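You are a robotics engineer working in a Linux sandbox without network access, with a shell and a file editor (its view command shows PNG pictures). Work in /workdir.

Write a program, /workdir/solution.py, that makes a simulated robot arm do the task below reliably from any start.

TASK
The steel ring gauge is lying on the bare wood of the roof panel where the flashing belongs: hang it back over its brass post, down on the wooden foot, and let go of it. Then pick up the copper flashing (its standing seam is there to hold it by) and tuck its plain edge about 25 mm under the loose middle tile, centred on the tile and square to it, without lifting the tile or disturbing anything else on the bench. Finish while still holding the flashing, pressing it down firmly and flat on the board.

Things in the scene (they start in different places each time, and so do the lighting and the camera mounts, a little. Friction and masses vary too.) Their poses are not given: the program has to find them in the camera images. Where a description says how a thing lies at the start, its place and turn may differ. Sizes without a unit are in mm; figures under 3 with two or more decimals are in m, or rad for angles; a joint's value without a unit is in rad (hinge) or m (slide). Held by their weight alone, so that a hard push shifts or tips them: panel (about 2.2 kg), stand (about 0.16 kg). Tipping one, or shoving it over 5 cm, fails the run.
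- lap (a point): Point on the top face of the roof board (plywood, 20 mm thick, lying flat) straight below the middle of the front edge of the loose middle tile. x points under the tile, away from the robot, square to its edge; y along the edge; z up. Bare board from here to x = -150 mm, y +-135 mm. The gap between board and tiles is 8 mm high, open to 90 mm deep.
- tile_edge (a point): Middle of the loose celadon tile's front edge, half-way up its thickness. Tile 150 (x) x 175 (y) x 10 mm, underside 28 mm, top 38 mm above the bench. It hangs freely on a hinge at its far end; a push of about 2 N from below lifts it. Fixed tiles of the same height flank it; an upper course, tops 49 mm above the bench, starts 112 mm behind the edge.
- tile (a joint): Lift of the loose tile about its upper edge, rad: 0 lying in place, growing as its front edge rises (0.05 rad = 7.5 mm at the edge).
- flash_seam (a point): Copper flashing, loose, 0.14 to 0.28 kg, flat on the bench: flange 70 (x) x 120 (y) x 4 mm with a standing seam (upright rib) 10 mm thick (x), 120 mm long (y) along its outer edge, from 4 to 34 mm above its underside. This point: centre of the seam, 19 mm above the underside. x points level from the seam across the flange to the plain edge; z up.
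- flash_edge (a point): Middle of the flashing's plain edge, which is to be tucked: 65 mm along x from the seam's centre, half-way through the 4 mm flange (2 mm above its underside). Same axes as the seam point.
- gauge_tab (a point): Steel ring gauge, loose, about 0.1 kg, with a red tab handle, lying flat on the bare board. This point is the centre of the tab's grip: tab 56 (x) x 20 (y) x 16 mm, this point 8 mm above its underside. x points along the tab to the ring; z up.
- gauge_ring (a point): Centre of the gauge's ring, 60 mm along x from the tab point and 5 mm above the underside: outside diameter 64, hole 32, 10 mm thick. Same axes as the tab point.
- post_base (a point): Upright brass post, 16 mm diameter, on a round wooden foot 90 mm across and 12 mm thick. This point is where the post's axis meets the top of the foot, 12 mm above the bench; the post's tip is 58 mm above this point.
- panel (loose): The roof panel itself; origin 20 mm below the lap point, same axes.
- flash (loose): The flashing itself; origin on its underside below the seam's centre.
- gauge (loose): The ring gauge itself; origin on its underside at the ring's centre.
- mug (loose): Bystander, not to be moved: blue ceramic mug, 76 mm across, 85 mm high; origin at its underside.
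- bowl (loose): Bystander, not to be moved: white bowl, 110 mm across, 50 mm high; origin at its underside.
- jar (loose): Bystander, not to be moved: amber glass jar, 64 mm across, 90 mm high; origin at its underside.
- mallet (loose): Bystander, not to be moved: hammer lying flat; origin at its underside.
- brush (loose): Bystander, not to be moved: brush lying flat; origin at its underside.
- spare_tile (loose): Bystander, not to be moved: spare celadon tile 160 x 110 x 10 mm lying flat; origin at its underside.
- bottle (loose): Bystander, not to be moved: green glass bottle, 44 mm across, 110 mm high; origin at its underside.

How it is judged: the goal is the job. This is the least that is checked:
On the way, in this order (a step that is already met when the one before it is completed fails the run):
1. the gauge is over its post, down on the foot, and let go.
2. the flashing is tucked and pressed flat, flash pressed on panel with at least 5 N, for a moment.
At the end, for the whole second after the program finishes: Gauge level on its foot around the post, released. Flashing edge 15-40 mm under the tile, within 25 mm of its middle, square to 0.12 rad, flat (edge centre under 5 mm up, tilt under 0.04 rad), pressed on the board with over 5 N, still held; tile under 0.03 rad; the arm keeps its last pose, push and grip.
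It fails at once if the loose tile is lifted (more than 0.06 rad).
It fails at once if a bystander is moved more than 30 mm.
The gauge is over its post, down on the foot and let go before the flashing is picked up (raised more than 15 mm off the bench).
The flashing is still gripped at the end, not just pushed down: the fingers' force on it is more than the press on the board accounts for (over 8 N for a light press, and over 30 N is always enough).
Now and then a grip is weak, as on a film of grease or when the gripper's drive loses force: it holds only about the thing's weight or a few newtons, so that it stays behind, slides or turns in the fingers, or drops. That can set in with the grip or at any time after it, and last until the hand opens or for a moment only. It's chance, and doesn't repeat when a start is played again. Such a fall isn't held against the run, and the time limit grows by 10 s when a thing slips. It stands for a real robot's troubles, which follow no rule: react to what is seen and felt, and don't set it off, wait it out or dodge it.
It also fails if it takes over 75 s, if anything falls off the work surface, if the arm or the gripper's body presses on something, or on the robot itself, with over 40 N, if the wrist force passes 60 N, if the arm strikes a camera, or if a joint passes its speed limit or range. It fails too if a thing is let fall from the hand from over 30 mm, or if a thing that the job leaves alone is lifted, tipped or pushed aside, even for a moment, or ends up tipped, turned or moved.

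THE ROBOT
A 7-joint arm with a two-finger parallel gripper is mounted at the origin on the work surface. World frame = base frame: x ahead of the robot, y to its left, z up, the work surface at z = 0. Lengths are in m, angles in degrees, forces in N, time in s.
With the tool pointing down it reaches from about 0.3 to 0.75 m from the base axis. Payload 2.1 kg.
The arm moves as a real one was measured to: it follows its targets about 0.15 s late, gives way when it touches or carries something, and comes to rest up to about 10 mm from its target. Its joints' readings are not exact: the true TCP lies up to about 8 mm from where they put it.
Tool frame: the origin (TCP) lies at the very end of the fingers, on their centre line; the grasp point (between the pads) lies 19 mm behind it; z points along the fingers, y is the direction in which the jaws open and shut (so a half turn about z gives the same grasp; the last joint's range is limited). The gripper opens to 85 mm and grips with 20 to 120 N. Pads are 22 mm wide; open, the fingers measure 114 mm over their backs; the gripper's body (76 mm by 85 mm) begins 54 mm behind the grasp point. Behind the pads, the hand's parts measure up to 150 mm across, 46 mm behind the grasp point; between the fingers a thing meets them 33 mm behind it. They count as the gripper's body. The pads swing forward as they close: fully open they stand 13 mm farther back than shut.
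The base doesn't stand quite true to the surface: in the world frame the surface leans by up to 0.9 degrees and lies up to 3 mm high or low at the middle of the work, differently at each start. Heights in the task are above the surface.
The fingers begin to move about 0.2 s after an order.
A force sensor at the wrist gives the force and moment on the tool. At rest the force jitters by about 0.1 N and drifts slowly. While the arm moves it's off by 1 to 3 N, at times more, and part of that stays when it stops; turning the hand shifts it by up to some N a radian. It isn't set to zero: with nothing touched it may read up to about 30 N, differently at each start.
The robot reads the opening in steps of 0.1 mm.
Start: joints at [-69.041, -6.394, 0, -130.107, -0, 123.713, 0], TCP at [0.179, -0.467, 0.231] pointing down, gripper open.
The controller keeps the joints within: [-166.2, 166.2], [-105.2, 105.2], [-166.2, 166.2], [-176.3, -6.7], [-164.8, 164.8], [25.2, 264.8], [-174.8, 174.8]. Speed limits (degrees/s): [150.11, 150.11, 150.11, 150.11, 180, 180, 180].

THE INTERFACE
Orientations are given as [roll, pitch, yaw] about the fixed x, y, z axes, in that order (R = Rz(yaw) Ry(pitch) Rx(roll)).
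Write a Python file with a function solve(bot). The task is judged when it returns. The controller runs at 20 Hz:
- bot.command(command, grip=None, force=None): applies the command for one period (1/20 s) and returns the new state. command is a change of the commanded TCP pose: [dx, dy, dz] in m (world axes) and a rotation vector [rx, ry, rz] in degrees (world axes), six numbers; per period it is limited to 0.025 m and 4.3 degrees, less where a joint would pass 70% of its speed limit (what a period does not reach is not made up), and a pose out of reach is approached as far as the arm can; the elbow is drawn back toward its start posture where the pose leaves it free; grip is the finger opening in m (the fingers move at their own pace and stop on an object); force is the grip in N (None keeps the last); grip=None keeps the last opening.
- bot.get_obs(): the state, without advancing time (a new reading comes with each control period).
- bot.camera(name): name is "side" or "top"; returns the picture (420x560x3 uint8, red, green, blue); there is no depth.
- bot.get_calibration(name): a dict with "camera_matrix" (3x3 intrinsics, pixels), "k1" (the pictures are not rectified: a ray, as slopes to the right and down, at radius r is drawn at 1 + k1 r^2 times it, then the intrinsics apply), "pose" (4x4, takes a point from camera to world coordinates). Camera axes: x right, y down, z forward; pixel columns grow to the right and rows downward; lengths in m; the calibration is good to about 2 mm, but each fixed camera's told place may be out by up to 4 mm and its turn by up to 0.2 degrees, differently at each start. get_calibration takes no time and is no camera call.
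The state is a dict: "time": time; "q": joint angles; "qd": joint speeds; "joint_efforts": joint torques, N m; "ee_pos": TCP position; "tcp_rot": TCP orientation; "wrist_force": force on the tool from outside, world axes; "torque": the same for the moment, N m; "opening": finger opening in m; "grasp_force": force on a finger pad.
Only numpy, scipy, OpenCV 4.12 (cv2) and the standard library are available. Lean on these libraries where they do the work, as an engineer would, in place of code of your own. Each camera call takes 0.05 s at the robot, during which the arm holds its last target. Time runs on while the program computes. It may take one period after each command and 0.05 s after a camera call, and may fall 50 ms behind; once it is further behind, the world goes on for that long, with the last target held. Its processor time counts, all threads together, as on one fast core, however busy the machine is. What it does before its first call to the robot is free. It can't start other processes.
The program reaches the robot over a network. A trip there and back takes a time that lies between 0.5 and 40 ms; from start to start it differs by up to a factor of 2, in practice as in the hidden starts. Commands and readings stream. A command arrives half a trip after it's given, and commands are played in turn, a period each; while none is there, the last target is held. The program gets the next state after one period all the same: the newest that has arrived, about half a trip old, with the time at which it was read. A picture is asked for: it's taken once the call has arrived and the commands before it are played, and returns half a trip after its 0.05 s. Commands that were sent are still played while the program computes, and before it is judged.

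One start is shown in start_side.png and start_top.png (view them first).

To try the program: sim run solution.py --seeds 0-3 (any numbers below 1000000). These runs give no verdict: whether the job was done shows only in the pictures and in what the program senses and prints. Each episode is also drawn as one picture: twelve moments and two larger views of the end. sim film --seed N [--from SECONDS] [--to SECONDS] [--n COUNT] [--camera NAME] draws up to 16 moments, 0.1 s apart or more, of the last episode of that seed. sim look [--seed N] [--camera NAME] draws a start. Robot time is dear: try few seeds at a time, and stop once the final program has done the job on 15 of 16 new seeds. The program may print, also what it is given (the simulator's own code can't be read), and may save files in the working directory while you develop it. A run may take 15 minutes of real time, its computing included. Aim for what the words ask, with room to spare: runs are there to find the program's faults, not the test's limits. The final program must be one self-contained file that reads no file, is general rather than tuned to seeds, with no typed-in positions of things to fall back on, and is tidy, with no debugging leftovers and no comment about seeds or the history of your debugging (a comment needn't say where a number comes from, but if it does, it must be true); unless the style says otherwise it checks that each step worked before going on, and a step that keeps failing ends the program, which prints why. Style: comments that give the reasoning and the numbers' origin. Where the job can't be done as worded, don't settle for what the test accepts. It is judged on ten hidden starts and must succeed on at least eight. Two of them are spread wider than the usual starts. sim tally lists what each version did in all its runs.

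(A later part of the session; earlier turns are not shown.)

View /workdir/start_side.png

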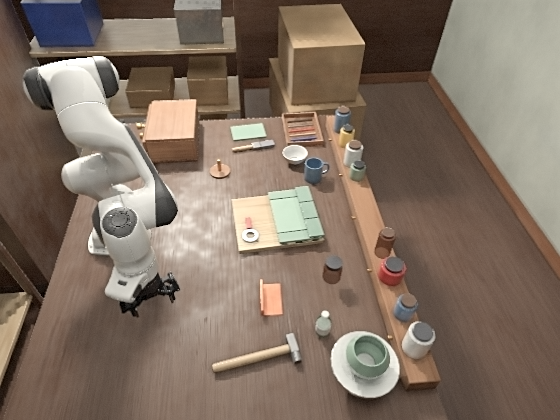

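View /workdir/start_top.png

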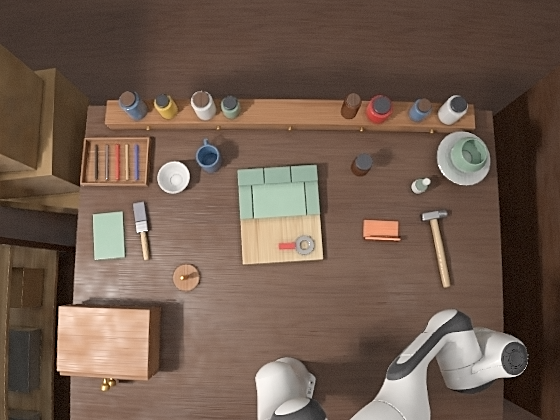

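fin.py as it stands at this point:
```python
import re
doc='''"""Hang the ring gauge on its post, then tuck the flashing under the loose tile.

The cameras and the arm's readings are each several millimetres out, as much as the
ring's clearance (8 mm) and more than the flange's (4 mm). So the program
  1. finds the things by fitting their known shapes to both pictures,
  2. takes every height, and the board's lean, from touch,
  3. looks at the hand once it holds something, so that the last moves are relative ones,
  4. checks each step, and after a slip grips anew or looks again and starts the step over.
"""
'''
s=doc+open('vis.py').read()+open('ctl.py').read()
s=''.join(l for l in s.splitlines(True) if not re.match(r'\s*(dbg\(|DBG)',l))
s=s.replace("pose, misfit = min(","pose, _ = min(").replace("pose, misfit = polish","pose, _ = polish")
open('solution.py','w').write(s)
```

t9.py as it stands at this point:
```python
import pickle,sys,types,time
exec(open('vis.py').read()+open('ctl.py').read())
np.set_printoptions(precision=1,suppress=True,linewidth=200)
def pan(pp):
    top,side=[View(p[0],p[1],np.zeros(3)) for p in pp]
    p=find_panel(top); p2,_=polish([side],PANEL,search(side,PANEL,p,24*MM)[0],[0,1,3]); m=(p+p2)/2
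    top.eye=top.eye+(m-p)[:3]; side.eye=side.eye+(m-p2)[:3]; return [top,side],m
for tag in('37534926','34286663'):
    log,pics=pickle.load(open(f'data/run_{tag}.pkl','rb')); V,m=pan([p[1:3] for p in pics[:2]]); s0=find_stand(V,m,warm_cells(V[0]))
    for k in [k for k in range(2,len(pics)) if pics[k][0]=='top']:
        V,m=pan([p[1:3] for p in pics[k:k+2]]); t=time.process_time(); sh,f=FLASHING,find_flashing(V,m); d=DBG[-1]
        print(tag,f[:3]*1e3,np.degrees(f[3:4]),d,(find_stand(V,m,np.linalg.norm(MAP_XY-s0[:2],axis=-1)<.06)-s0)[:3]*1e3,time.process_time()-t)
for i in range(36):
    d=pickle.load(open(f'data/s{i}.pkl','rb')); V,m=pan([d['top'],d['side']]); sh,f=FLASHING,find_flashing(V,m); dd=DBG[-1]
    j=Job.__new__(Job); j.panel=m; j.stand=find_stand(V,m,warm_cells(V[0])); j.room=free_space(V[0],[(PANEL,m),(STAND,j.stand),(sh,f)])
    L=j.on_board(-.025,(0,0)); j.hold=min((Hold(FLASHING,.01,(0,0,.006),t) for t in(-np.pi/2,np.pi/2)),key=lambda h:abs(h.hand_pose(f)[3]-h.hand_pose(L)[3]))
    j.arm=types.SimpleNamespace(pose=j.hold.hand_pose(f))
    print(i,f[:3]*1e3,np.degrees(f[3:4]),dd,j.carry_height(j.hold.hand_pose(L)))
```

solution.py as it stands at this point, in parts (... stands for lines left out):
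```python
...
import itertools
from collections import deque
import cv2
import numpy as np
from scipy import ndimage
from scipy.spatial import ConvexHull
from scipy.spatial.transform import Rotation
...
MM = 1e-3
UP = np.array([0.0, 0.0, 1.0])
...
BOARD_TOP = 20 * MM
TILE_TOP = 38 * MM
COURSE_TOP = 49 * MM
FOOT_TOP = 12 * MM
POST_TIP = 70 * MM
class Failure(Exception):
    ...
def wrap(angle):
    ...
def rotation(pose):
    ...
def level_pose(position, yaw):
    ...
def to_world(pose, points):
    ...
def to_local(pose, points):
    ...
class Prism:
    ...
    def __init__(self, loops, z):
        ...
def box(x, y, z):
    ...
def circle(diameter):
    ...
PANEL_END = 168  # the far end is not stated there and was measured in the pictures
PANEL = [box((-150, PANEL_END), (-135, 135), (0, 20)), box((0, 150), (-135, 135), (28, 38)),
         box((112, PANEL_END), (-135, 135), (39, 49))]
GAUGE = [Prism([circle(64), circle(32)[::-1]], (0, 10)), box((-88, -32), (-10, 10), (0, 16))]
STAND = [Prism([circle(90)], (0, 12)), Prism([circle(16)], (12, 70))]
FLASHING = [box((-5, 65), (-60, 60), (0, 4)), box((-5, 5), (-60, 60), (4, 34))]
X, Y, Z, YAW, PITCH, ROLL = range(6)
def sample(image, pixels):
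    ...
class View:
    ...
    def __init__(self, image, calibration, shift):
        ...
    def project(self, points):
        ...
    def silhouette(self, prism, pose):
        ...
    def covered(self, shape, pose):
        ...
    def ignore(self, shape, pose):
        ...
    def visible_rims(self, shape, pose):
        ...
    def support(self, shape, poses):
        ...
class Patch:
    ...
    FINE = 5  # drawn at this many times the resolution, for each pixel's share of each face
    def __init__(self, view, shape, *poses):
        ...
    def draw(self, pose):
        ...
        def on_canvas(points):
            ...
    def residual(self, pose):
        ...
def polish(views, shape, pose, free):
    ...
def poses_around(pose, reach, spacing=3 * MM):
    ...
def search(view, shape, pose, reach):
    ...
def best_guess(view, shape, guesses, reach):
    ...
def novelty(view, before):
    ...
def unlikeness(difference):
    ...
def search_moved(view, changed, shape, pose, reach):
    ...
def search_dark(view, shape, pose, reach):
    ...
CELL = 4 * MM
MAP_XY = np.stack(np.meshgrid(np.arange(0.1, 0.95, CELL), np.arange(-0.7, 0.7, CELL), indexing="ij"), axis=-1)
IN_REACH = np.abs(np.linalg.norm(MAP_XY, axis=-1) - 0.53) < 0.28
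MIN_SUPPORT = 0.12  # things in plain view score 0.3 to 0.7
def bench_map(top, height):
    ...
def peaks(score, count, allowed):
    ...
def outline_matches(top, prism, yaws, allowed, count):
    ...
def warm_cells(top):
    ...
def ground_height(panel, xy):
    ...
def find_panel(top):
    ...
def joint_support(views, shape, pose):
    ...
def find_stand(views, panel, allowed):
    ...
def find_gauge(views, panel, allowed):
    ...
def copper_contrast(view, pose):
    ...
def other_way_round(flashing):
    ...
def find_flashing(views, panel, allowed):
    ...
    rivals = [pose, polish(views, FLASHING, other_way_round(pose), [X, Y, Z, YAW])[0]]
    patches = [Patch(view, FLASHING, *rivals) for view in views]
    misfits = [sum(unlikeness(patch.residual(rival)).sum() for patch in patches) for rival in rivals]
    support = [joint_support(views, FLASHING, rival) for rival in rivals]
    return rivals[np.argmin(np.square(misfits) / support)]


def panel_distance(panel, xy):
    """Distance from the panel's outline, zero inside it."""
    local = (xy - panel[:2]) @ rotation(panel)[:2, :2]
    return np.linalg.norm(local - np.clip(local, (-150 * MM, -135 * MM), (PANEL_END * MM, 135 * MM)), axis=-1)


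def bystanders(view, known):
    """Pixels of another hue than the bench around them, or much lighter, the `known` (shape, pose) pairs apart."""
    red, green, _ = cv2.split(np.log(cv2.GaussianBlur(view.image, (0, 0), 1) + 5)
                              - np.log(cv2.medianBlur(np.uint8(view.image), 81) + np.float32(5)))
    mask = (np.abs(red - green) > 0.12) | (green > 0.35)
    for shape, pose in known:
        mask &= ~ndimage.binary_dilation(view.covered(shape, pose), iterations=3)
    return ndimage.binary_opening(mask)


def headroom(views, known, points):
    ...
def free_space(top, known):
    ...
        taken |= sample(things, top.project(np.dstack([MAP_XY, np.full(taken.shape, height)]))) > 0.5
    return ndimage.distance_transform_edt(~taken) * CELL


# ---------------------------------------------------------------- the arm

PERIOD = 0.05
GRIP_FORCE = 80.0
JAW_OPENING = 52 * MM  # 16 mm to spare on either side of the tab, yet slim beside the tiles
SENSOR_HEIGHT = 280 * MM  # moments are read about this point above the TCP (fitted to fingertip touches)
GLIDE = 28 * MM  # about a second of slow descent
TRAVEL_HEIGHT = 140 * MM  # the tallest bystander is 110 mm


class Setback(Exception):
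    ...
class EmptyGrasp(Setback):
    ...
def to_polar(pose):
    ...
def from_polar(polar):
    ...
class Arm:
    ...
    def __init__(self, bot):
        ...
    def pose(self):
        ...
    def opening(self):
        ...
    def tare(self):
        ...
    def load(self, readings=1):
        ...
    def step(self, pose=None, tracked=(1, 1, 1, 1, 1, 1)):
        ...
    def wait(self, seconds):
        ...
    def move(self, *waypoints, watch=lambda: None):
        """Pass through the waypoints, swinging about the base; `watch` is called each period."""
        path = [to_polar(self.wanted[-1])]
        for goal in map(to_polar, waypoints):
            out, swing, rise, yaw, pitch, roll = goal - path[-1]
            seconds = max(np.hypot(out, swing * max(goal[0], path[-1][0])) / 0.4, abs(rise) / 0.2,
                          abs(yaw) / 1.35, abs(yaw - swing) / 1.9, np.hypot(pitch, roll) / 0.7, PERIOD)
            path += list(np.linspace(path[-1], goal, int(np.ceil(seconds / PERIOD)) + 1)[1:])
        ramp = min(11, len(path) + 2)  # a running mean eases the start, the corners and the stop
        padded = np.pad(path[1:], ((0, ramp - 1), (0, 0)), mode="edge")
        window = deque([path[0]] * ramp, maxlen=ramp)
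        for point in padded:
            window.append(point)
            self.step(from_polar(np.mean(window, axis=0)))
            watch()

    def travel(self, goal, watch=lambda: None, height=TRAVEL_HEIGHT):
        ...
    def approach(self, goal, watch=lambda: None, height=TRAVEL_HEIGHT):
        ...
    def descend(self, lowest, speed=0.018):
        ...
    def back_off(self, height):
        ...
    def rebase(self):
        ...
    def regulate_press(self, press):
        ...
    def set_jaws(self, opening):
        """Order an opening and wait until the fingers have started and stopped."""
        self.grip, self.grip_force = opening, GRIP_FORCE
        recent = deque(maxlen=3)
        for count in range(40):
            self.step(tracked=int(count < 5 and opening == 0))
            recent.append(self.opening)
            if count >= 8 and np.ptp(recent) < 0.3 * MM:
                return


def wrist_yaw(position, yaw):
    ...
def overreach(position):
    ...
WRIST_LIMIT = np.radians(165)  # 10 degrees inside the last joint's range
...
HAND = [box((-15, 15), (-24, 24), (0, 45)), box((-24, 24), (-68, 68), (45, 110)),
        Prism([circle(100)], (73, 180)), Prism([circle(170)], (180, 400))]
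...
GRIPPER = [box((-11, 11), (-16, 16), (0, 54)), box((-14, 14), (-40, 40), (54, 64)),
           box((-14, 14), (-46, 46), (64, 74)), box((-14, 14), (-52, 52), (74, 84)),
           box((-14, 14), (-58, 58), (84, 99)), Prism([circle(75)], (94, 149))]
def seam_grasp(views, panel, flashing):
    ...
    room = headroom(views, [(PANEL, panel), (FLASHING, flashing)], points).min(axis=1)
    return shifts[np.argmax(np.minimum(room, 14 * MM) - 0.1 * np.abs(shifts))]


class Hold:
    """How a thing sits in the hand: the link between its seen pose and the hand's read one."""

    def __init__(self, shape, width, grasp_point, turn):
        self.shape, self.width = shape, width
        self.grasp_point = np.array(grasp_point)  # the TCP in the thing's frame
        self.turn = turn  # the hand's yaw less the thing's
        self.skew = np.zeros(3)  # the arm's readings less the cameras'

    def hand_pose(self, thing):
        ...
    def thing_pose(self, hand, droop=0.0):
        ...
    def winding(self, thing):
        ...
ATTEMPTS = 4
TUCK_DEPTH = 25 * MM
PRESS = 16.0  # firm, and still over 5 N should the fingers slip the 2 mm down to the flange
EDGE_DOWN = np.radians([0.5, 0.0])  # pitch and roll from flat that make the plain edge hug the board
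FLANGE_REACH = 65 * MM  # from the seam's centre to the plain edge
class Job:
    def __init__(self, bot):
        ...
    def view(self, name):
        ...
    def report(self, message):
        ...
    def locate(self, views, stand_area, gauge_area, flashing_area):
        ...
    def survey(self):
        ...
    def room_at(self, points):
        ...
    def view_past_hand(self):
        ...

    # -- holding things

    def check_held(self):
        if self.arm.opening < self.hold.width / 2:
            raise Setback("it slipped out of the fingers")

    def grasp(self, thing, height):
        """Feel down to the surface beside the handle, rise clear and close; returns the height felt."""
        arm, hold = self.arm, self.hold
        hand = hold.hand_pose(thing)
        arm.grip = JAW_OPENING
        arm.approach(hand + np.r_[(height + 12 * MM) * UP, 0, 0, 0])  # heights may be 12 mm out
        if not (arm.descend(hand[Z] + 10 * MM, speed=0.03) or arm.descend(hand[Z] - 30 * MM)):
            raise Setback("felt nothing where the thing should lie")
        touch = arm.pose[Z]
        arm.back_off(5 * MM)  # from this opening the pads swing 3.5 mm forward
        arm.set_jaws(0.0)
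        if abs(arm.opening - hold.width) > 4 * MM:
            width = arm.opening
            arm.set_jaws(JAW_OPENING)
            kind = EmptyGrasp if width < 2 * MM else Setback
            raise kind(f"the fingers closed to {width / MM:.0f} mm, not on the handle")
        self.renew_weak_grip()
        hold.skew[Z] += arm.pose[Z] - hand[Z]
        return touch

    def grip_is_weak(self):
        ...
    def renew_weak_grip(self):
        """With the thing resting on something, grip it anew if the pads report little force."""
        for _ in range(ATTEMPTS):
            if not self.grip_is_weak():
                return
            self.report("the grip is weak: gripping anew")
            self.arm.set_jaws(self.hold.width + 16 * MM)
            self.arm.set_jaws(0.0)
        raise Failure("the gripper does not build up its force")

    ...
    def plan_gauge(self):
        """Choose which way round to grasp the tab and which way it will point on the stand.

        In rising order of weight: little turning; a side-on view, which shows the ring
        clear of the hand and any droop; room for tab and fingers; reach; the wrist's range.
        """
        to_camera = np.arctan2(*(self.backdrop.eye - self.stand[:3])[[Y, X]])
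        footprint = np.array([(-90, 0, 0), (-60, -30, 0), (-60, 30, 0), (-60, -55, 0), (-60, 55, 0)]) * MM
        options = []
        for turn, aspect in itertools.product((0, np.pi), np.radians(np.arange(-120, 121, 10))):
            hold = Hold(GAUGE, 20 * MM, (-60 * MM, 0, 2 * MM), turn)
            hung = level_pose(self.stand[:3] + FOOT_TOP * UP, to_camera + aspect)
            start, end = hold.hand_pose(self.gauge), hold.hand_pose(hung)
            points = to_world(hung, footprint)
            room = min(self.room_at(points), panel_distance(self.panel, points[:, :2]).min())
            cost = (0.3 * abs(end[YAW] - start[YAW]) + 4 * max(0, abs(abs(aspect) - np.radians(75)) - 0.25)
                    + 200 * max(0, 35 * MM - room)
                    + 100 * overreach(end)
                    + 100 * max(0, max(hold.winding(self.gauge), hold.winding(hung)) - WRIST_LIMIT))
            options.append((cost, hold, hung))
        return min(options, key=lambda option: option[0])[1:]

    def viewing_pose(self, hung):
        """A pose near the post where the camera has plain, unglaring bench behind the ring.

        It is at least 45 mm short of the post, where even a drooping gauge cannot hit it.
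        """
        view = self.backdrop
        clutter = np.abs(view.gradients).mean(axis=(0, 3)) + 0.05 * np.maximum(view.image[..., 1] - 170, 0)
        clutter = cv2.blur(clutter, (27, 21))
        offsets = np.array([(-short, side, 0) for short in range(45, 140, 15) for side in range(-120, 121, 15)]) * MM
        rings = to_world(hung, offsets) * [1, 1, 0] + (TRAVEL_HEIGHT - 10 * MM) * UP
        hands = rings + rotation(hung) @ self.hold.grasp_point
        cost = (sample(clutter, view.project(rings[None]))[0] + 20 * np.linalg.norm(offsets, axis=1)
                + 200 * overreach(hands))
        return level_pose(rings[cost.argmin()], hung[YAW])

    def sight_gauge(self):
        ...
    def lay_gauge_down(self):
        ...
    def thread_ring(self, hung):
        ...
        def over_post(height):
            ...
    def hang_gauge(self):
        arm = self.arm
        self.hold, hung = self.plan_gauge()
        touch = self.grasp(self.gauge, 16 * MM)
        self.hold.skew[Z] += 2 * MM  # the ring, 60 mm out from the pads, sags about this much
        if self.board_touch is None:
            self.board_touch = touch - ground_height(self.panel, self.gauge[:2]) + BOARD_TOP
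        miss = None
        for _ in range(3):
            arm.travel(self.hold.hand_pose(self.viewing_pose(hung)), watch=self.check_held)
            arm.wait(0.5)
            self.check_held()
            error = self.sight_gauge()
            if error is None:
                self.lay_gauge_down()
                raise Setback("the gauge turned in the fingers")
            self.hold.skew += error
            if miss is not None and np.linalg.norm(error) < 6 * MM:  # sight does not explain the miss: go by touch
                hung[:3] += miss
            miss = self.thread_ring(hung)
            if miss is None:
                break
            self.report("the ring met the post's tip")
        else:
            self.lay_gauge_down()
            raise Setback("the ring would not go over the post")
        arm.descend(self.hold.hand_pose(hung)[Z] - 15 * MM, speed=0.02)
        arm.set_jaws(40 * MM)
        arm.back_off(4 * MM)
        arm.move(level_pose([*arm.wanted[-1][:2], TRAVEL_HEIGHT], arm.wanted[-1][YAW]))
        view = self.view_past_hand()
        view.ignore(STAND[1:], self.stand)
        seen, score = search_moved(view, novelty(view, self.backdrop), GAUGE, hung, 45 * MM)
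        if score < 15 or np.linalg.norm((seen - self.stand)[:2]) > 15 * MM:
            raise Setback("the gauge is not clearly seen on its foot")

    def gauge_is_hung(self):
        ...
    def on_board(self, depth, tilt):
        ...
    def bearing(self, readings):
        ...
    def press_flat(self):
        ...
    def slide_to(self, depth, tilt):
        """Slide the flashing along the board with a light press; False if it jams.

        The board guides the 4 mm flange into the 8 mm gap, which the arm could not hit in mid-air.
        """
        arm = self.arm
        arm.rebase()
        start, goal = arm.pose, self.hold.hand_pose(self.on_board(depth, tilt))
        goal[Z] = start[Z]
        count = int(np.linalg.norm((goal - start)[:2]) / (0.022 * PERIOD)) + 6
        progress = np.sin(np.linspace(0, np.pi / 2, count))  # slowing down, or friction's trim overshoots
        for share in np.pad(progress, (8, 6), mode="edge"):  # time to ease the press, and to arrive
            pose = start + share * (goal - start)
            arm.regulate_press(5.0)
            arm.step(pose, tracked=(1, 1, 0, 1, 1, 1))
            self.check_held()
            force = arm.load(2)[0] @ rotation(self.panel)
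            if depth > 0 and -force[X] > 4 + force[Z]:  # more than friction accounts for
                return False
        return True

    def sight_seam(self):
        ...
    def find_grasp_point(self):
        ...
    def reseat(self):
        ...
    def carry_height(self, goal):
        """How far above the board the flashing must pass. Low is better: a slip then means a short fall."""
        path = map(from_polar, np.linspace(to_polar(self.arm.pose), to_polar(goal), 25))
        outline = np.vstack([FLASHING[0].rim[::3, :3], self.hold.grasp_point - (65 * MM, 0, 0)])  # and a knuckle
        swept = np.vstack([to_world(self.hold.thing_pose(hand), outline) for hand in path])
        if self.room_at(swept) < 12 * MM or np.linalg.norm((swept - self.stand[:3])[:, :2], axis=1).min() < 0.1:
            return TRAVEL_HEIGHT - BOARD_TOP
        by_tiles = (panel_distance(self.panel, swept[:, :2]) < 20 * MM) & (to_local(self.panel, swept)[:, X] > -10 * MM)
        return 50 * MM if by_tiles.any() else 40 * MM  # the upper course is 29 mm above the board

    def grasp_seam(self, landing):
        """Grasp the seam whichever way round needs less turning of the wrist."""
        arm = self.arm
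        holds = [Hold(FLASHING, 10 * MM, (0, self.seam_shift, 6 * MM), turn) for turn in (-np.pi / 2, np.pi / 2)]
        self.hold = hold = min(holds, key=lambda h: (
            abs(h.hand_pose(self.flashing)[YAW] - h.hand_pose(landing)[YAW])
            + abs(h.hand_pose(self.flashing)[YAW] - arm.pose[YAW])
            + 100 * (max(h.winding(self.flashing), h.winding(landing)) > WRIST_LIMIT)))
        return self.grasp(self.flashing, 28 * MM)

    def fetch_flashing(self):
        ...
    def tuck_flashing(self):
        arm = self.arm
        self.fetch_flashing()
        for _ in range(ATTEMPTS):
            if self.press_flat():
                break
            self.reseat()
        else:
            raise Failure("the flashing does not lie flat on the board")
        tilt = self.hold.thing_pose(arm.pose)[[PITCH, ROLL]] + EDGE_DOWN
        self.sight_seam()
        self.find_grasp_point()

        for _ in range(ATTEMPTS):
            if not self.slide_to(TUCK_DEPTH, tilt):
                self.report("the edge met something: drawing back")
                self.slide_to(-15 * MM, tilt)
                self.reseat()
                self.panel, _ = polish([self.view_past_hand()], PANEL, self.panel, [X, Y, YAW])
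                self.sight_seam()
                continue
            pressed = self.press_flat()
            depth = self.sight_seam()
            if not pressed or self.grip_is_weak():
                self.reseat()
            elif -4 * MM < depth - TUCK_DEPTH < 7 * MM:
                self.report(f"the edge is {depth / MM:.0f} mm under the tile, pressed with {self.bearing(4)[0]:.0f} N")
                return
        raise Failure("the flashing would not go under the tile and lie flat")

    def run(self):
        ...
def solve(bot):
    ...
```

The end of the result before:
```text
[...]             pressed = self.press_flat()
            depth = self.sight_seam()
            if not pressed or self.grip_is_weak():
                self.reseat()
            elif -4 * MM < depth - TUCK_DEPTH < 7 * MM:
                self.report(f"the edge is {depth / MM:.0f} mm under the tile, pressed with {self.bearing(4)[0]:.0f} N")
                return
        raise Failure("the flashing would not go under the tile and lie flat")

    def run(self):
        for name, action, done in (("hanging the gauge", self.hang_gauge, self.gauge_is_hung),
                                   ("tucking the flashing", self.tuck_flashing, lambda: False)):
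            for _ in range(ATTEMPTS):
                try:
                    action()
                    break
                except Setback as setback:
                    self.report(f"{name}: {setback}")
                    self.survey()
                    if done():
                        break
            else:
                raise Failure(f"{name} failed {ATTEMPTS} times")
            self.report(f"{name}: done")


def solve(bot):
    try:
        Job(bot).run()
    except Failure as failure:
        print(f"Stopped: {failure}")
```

```bash
cd /workdir; python3 - <<'E'
def cut(a,b,new):
    global s
    i=s.index(a); j=s.index(b,i); s=s[:i]+new+s[j:]
def rep(a,b):
    global s
    assert a in s,a
    s=s.replace(a,b)
s=open('ctl.py').read()
cut("    def grasp(self","        arm.set_jaws(0.0)\n        dbg(self, 'closed'",'''    def finger_shift(self, hand):
        """How far to shift along the jaws so that a finger passes midway between handle and neighbour."""
        spare = (JAW_OPENING - self.hold.width) / 2
        backs = np.array(list(itertools.product((-11, 11), (-41, 41), [0]))) * MM
        low = hand[Z] < BOARD_TOP - 4 * MM  # on the bench the whole panel is in the way, else only the tiles

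        def clearance(shift):
            points = to_world(hand, backs + (0, shift, 0))
            to_panel = panel_distance(self.panel, points[:, :2], front=-150 * MM if low else 0.0).min()
            return min(spare - abs(shift), to_panel, self.room_at(points)) - 0.1 * abs(shift)

        return max(np.linspace(-spare / 2, spare / 2, 9), key=clearance)

    def grasp(self, thing, height):
        """Feel down beside a handle of this height, rise clear and close; returns the height felt."""
        arm, hold = self.arm, self.hold
        hand = hold.hand_pose(thing)
        shift = self.finger_shift(hand)
        arm.grip = JAW_OPENING
        # A touch well above the surface is a finger on the handle or on a neighbour: try to
        # either side. If it is the same there, it was the height that was out.
        for attempt, sidestep in enumerate((0, 8 * MM, -8 * MM, 0)):
            above = to_world(hand, [0, shift + sidestep, height + 12 * MM])  # heights may be 12 mm out
            arm.approach(level_pose(above, hand[YAW]), height=0.0 if attempt else TRAVEL_HEIGHT)
            if not (arm.descend(hand[Z] + 10 * MM, speed=0.03) or arm.descend(hand[Z] - 30 * MM)):
                raise Setback("felt nothing where the thing should lie")
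            dbg(self, 'touch', shift * 1e3, arm.pose - hand, arm.load()[0])
            touch = arm.pose[Z]
            arm.back_off(5 * MM)  # from this opening the pads swing 3.5 mm forward
            if touch < hand[Z] + 10 * MM:
                break
''')
cut("def panel_distance","\n\ndef bystanders",'''def panel_distance(panel, xy, front=-150 * MM):
    """Distance from the part of the panel behind x = `front`, zero inside it."""
    local = (xy - panel[:2]) @ rotation(panel)[:2, :2]
    return np.linalg.norm(local - np.clip(local, (front, -135 * MM), (PANEL_END * MM, 135 * MM)), axis=-1)
''')
cut("        by_tiles = ","\n    def grasp_seam",'''        by_tiles = panel_distance(self.panel, swept[:, :2], front=0.0).min() < 15 * MM
        return 50 * MM if by_tiles else 40 * MM  # the upper course is 29 mm above the board
''')
rep("def __init__(self, shape, width, grasp_point, turn):\n        self.shape, self.width = shape, width","def __init__(self, width, grasp_point, turn):\n        self.width = width")
rep("Hold(GAUGE, ","Hold("); rep("Hold(FLASHING, ","Hold(")
rep("self.hold = hold = min(","self.hold = min(")
rep("        arm = self.arm\n        holds =","        holds ="); rep("[YAW] - arm.pose[YAW])\n            + 100","[YAW] - self.arm.pose[YAW])\n            + 100")
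rep('''        offsets = np.array([(-short, side, 0) for short in range(45, 140, 15) for side in range(-120, 121, 15)]) * MM''','''        offsets = np.array(list(itertools.product(range(-135, -44, 15), range(-120, 121, 15), [0]))) * MM''')
rep('''                self.report(f"the edge is {depth / MM:.0f} mm under the tile, pressed with {self.bearing(4)[0]:.0f} N")''','''                push, _ = self.bearing(4)
                self.report(f"the edge is {depth / MM:.0f} mm under the tile, pressed flat with {push:.0f} N")''')
rep("GRIP_FORCE = 80.0\n","GRIP_FORCE = 80.0  # both things are held off their centre of mass and must not turn\n")
rep('''            seconds = max(np.hypot''','''            # Speeds in m/s and rad/s, below the controller's 0.5 m/s, 1.5 rad/s and (last joint) 2.2 rad/s.
            seconds = max(np.hypot''')
rep('''        arm.descend(self.hold.hand_pose(hung)[Z] - 15 * MM, speed=0.02)
''','''        arm.descend(self.hold.hand_pose(hung)[Z] - 15 * MM)
''')
rep('''        view = self.view_past_hand()
        view.ignore(STAND''','''
        # A ring around the post is within 8 mm of it, one beside it at least 40 mm away.
        view = self.view_past_hand()
        view.ignore(STAND''')
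rep("            self.step(tracked=int(count < 5 and opening == 0))\n","            self.step(tracked=int(count < 5 and opening == 0))  # once gripping, do not fight the contact\n")
open('ctl.py','w').write(s)
f=open('fin.py').read().replace("open('solution.py'","s=s.replace('''depth = to_local(self.panel, hand[:3] - hold.skew)[X] + FLANGE_REACH\n        return depth''','return to_local(self.panel, hand[:3] - hold.skew)[X] + FLANGE_REACH')\nopen('solution.py'"); open('fin.py','w').write(f)
s=open('t9.py').read(); s=s[:s.index("for tag in")]+'''
dbg=lambda *a:0
class B:
    def __init__(s,d): s.d=d
    def camera(s,n): return s.d[n][0]
    def get_calibration(s,n): return s.d[n][1]
    def get_obs(s): return O
O=pickle.load(open('data/s0.pkl','rb'))['obs']
for i in range(36):
    j=Job(B(pickle.load(open(f'data/s{i}.pkl','rb')))); j.hold,h=j.plan_gauge(); a=j.finger_shift(j.hold.hand_pose(j.gauge)); w=max(j.hold.winding(j.gauge),j.hold.winding(h),j.hold.winding(j.viewing_pose(h)))
    j.hold=Hold(.01,(0,j.seam_shift,.006),np.pi/2); b=j.finger_shift(j.hold.hand_pose(j.flashing))
    if a or b or w>2.7: print(i,a*1e3,b*1e3,j.seam_shift,np.degrees(w))
'''
open('t10.py','w').write(s)
E
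OPENBLAS_NUM_THREADS=1 python3 t10.py; wc -l vis.py ctl.py; grep -n '^def \|^class ' vis.py
```

```text
4 2.0 0.0 0.0 105.0930560286199
9 0.0 -5.25 0.0 42.128415662253104
14 0.0 -5.25 0.04 87.72162974767588
17 8.0 0.0 0.0 61.32335505172316
24 6.0 -10.5 0.01 111.22013079169426
25 4.0 0.0 0.0 72.892473151141
  456 vis.py
  778 ctl.py
 1234 total
23:class Failure(Exception):
27:def wrap(angle):
31:def rotation(pose):
36:def level_pose(position, yaw):
40:def to_world(pose, points):
44:def to_local(pose, points):
50:class Prism:
70:def box(x, y, z):
74:def circle(diameter):
93:def sample(image, pixels):
98:class View:
164:class Patch:
218:def polish(views, shape, pose, free):
240:def poses_around(pose, reach, spacing=3 * MM):
246:def search(view, shape, pose, reach):
253:def best_guess(view, shape, guesses, reach):
258:def novelty(view, before):
266:def unlikeness(difference):
272:def search_moved(view, changed, shape, pose, reach):
290:def search_dark(view, shape, pose, reach):
313:def bench_map(top, height):
319:def peaks(score, count, allowed):
325:def outline_matches(top, prism, yaws, allowed, count):
344:def warm_cells(top):
350:def ground_height(panel, xy):
358:def find_panel(top):
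380:def joint_support(views, shape, pose):
384:def find_stand(views, panel, allowed):
396:def find_gauge(views, panel, allowed):
421:def copper_contrast(view, pose):
430:def other_way_round(flashing):
435:def find_flashing(views, panel, allowed):
```

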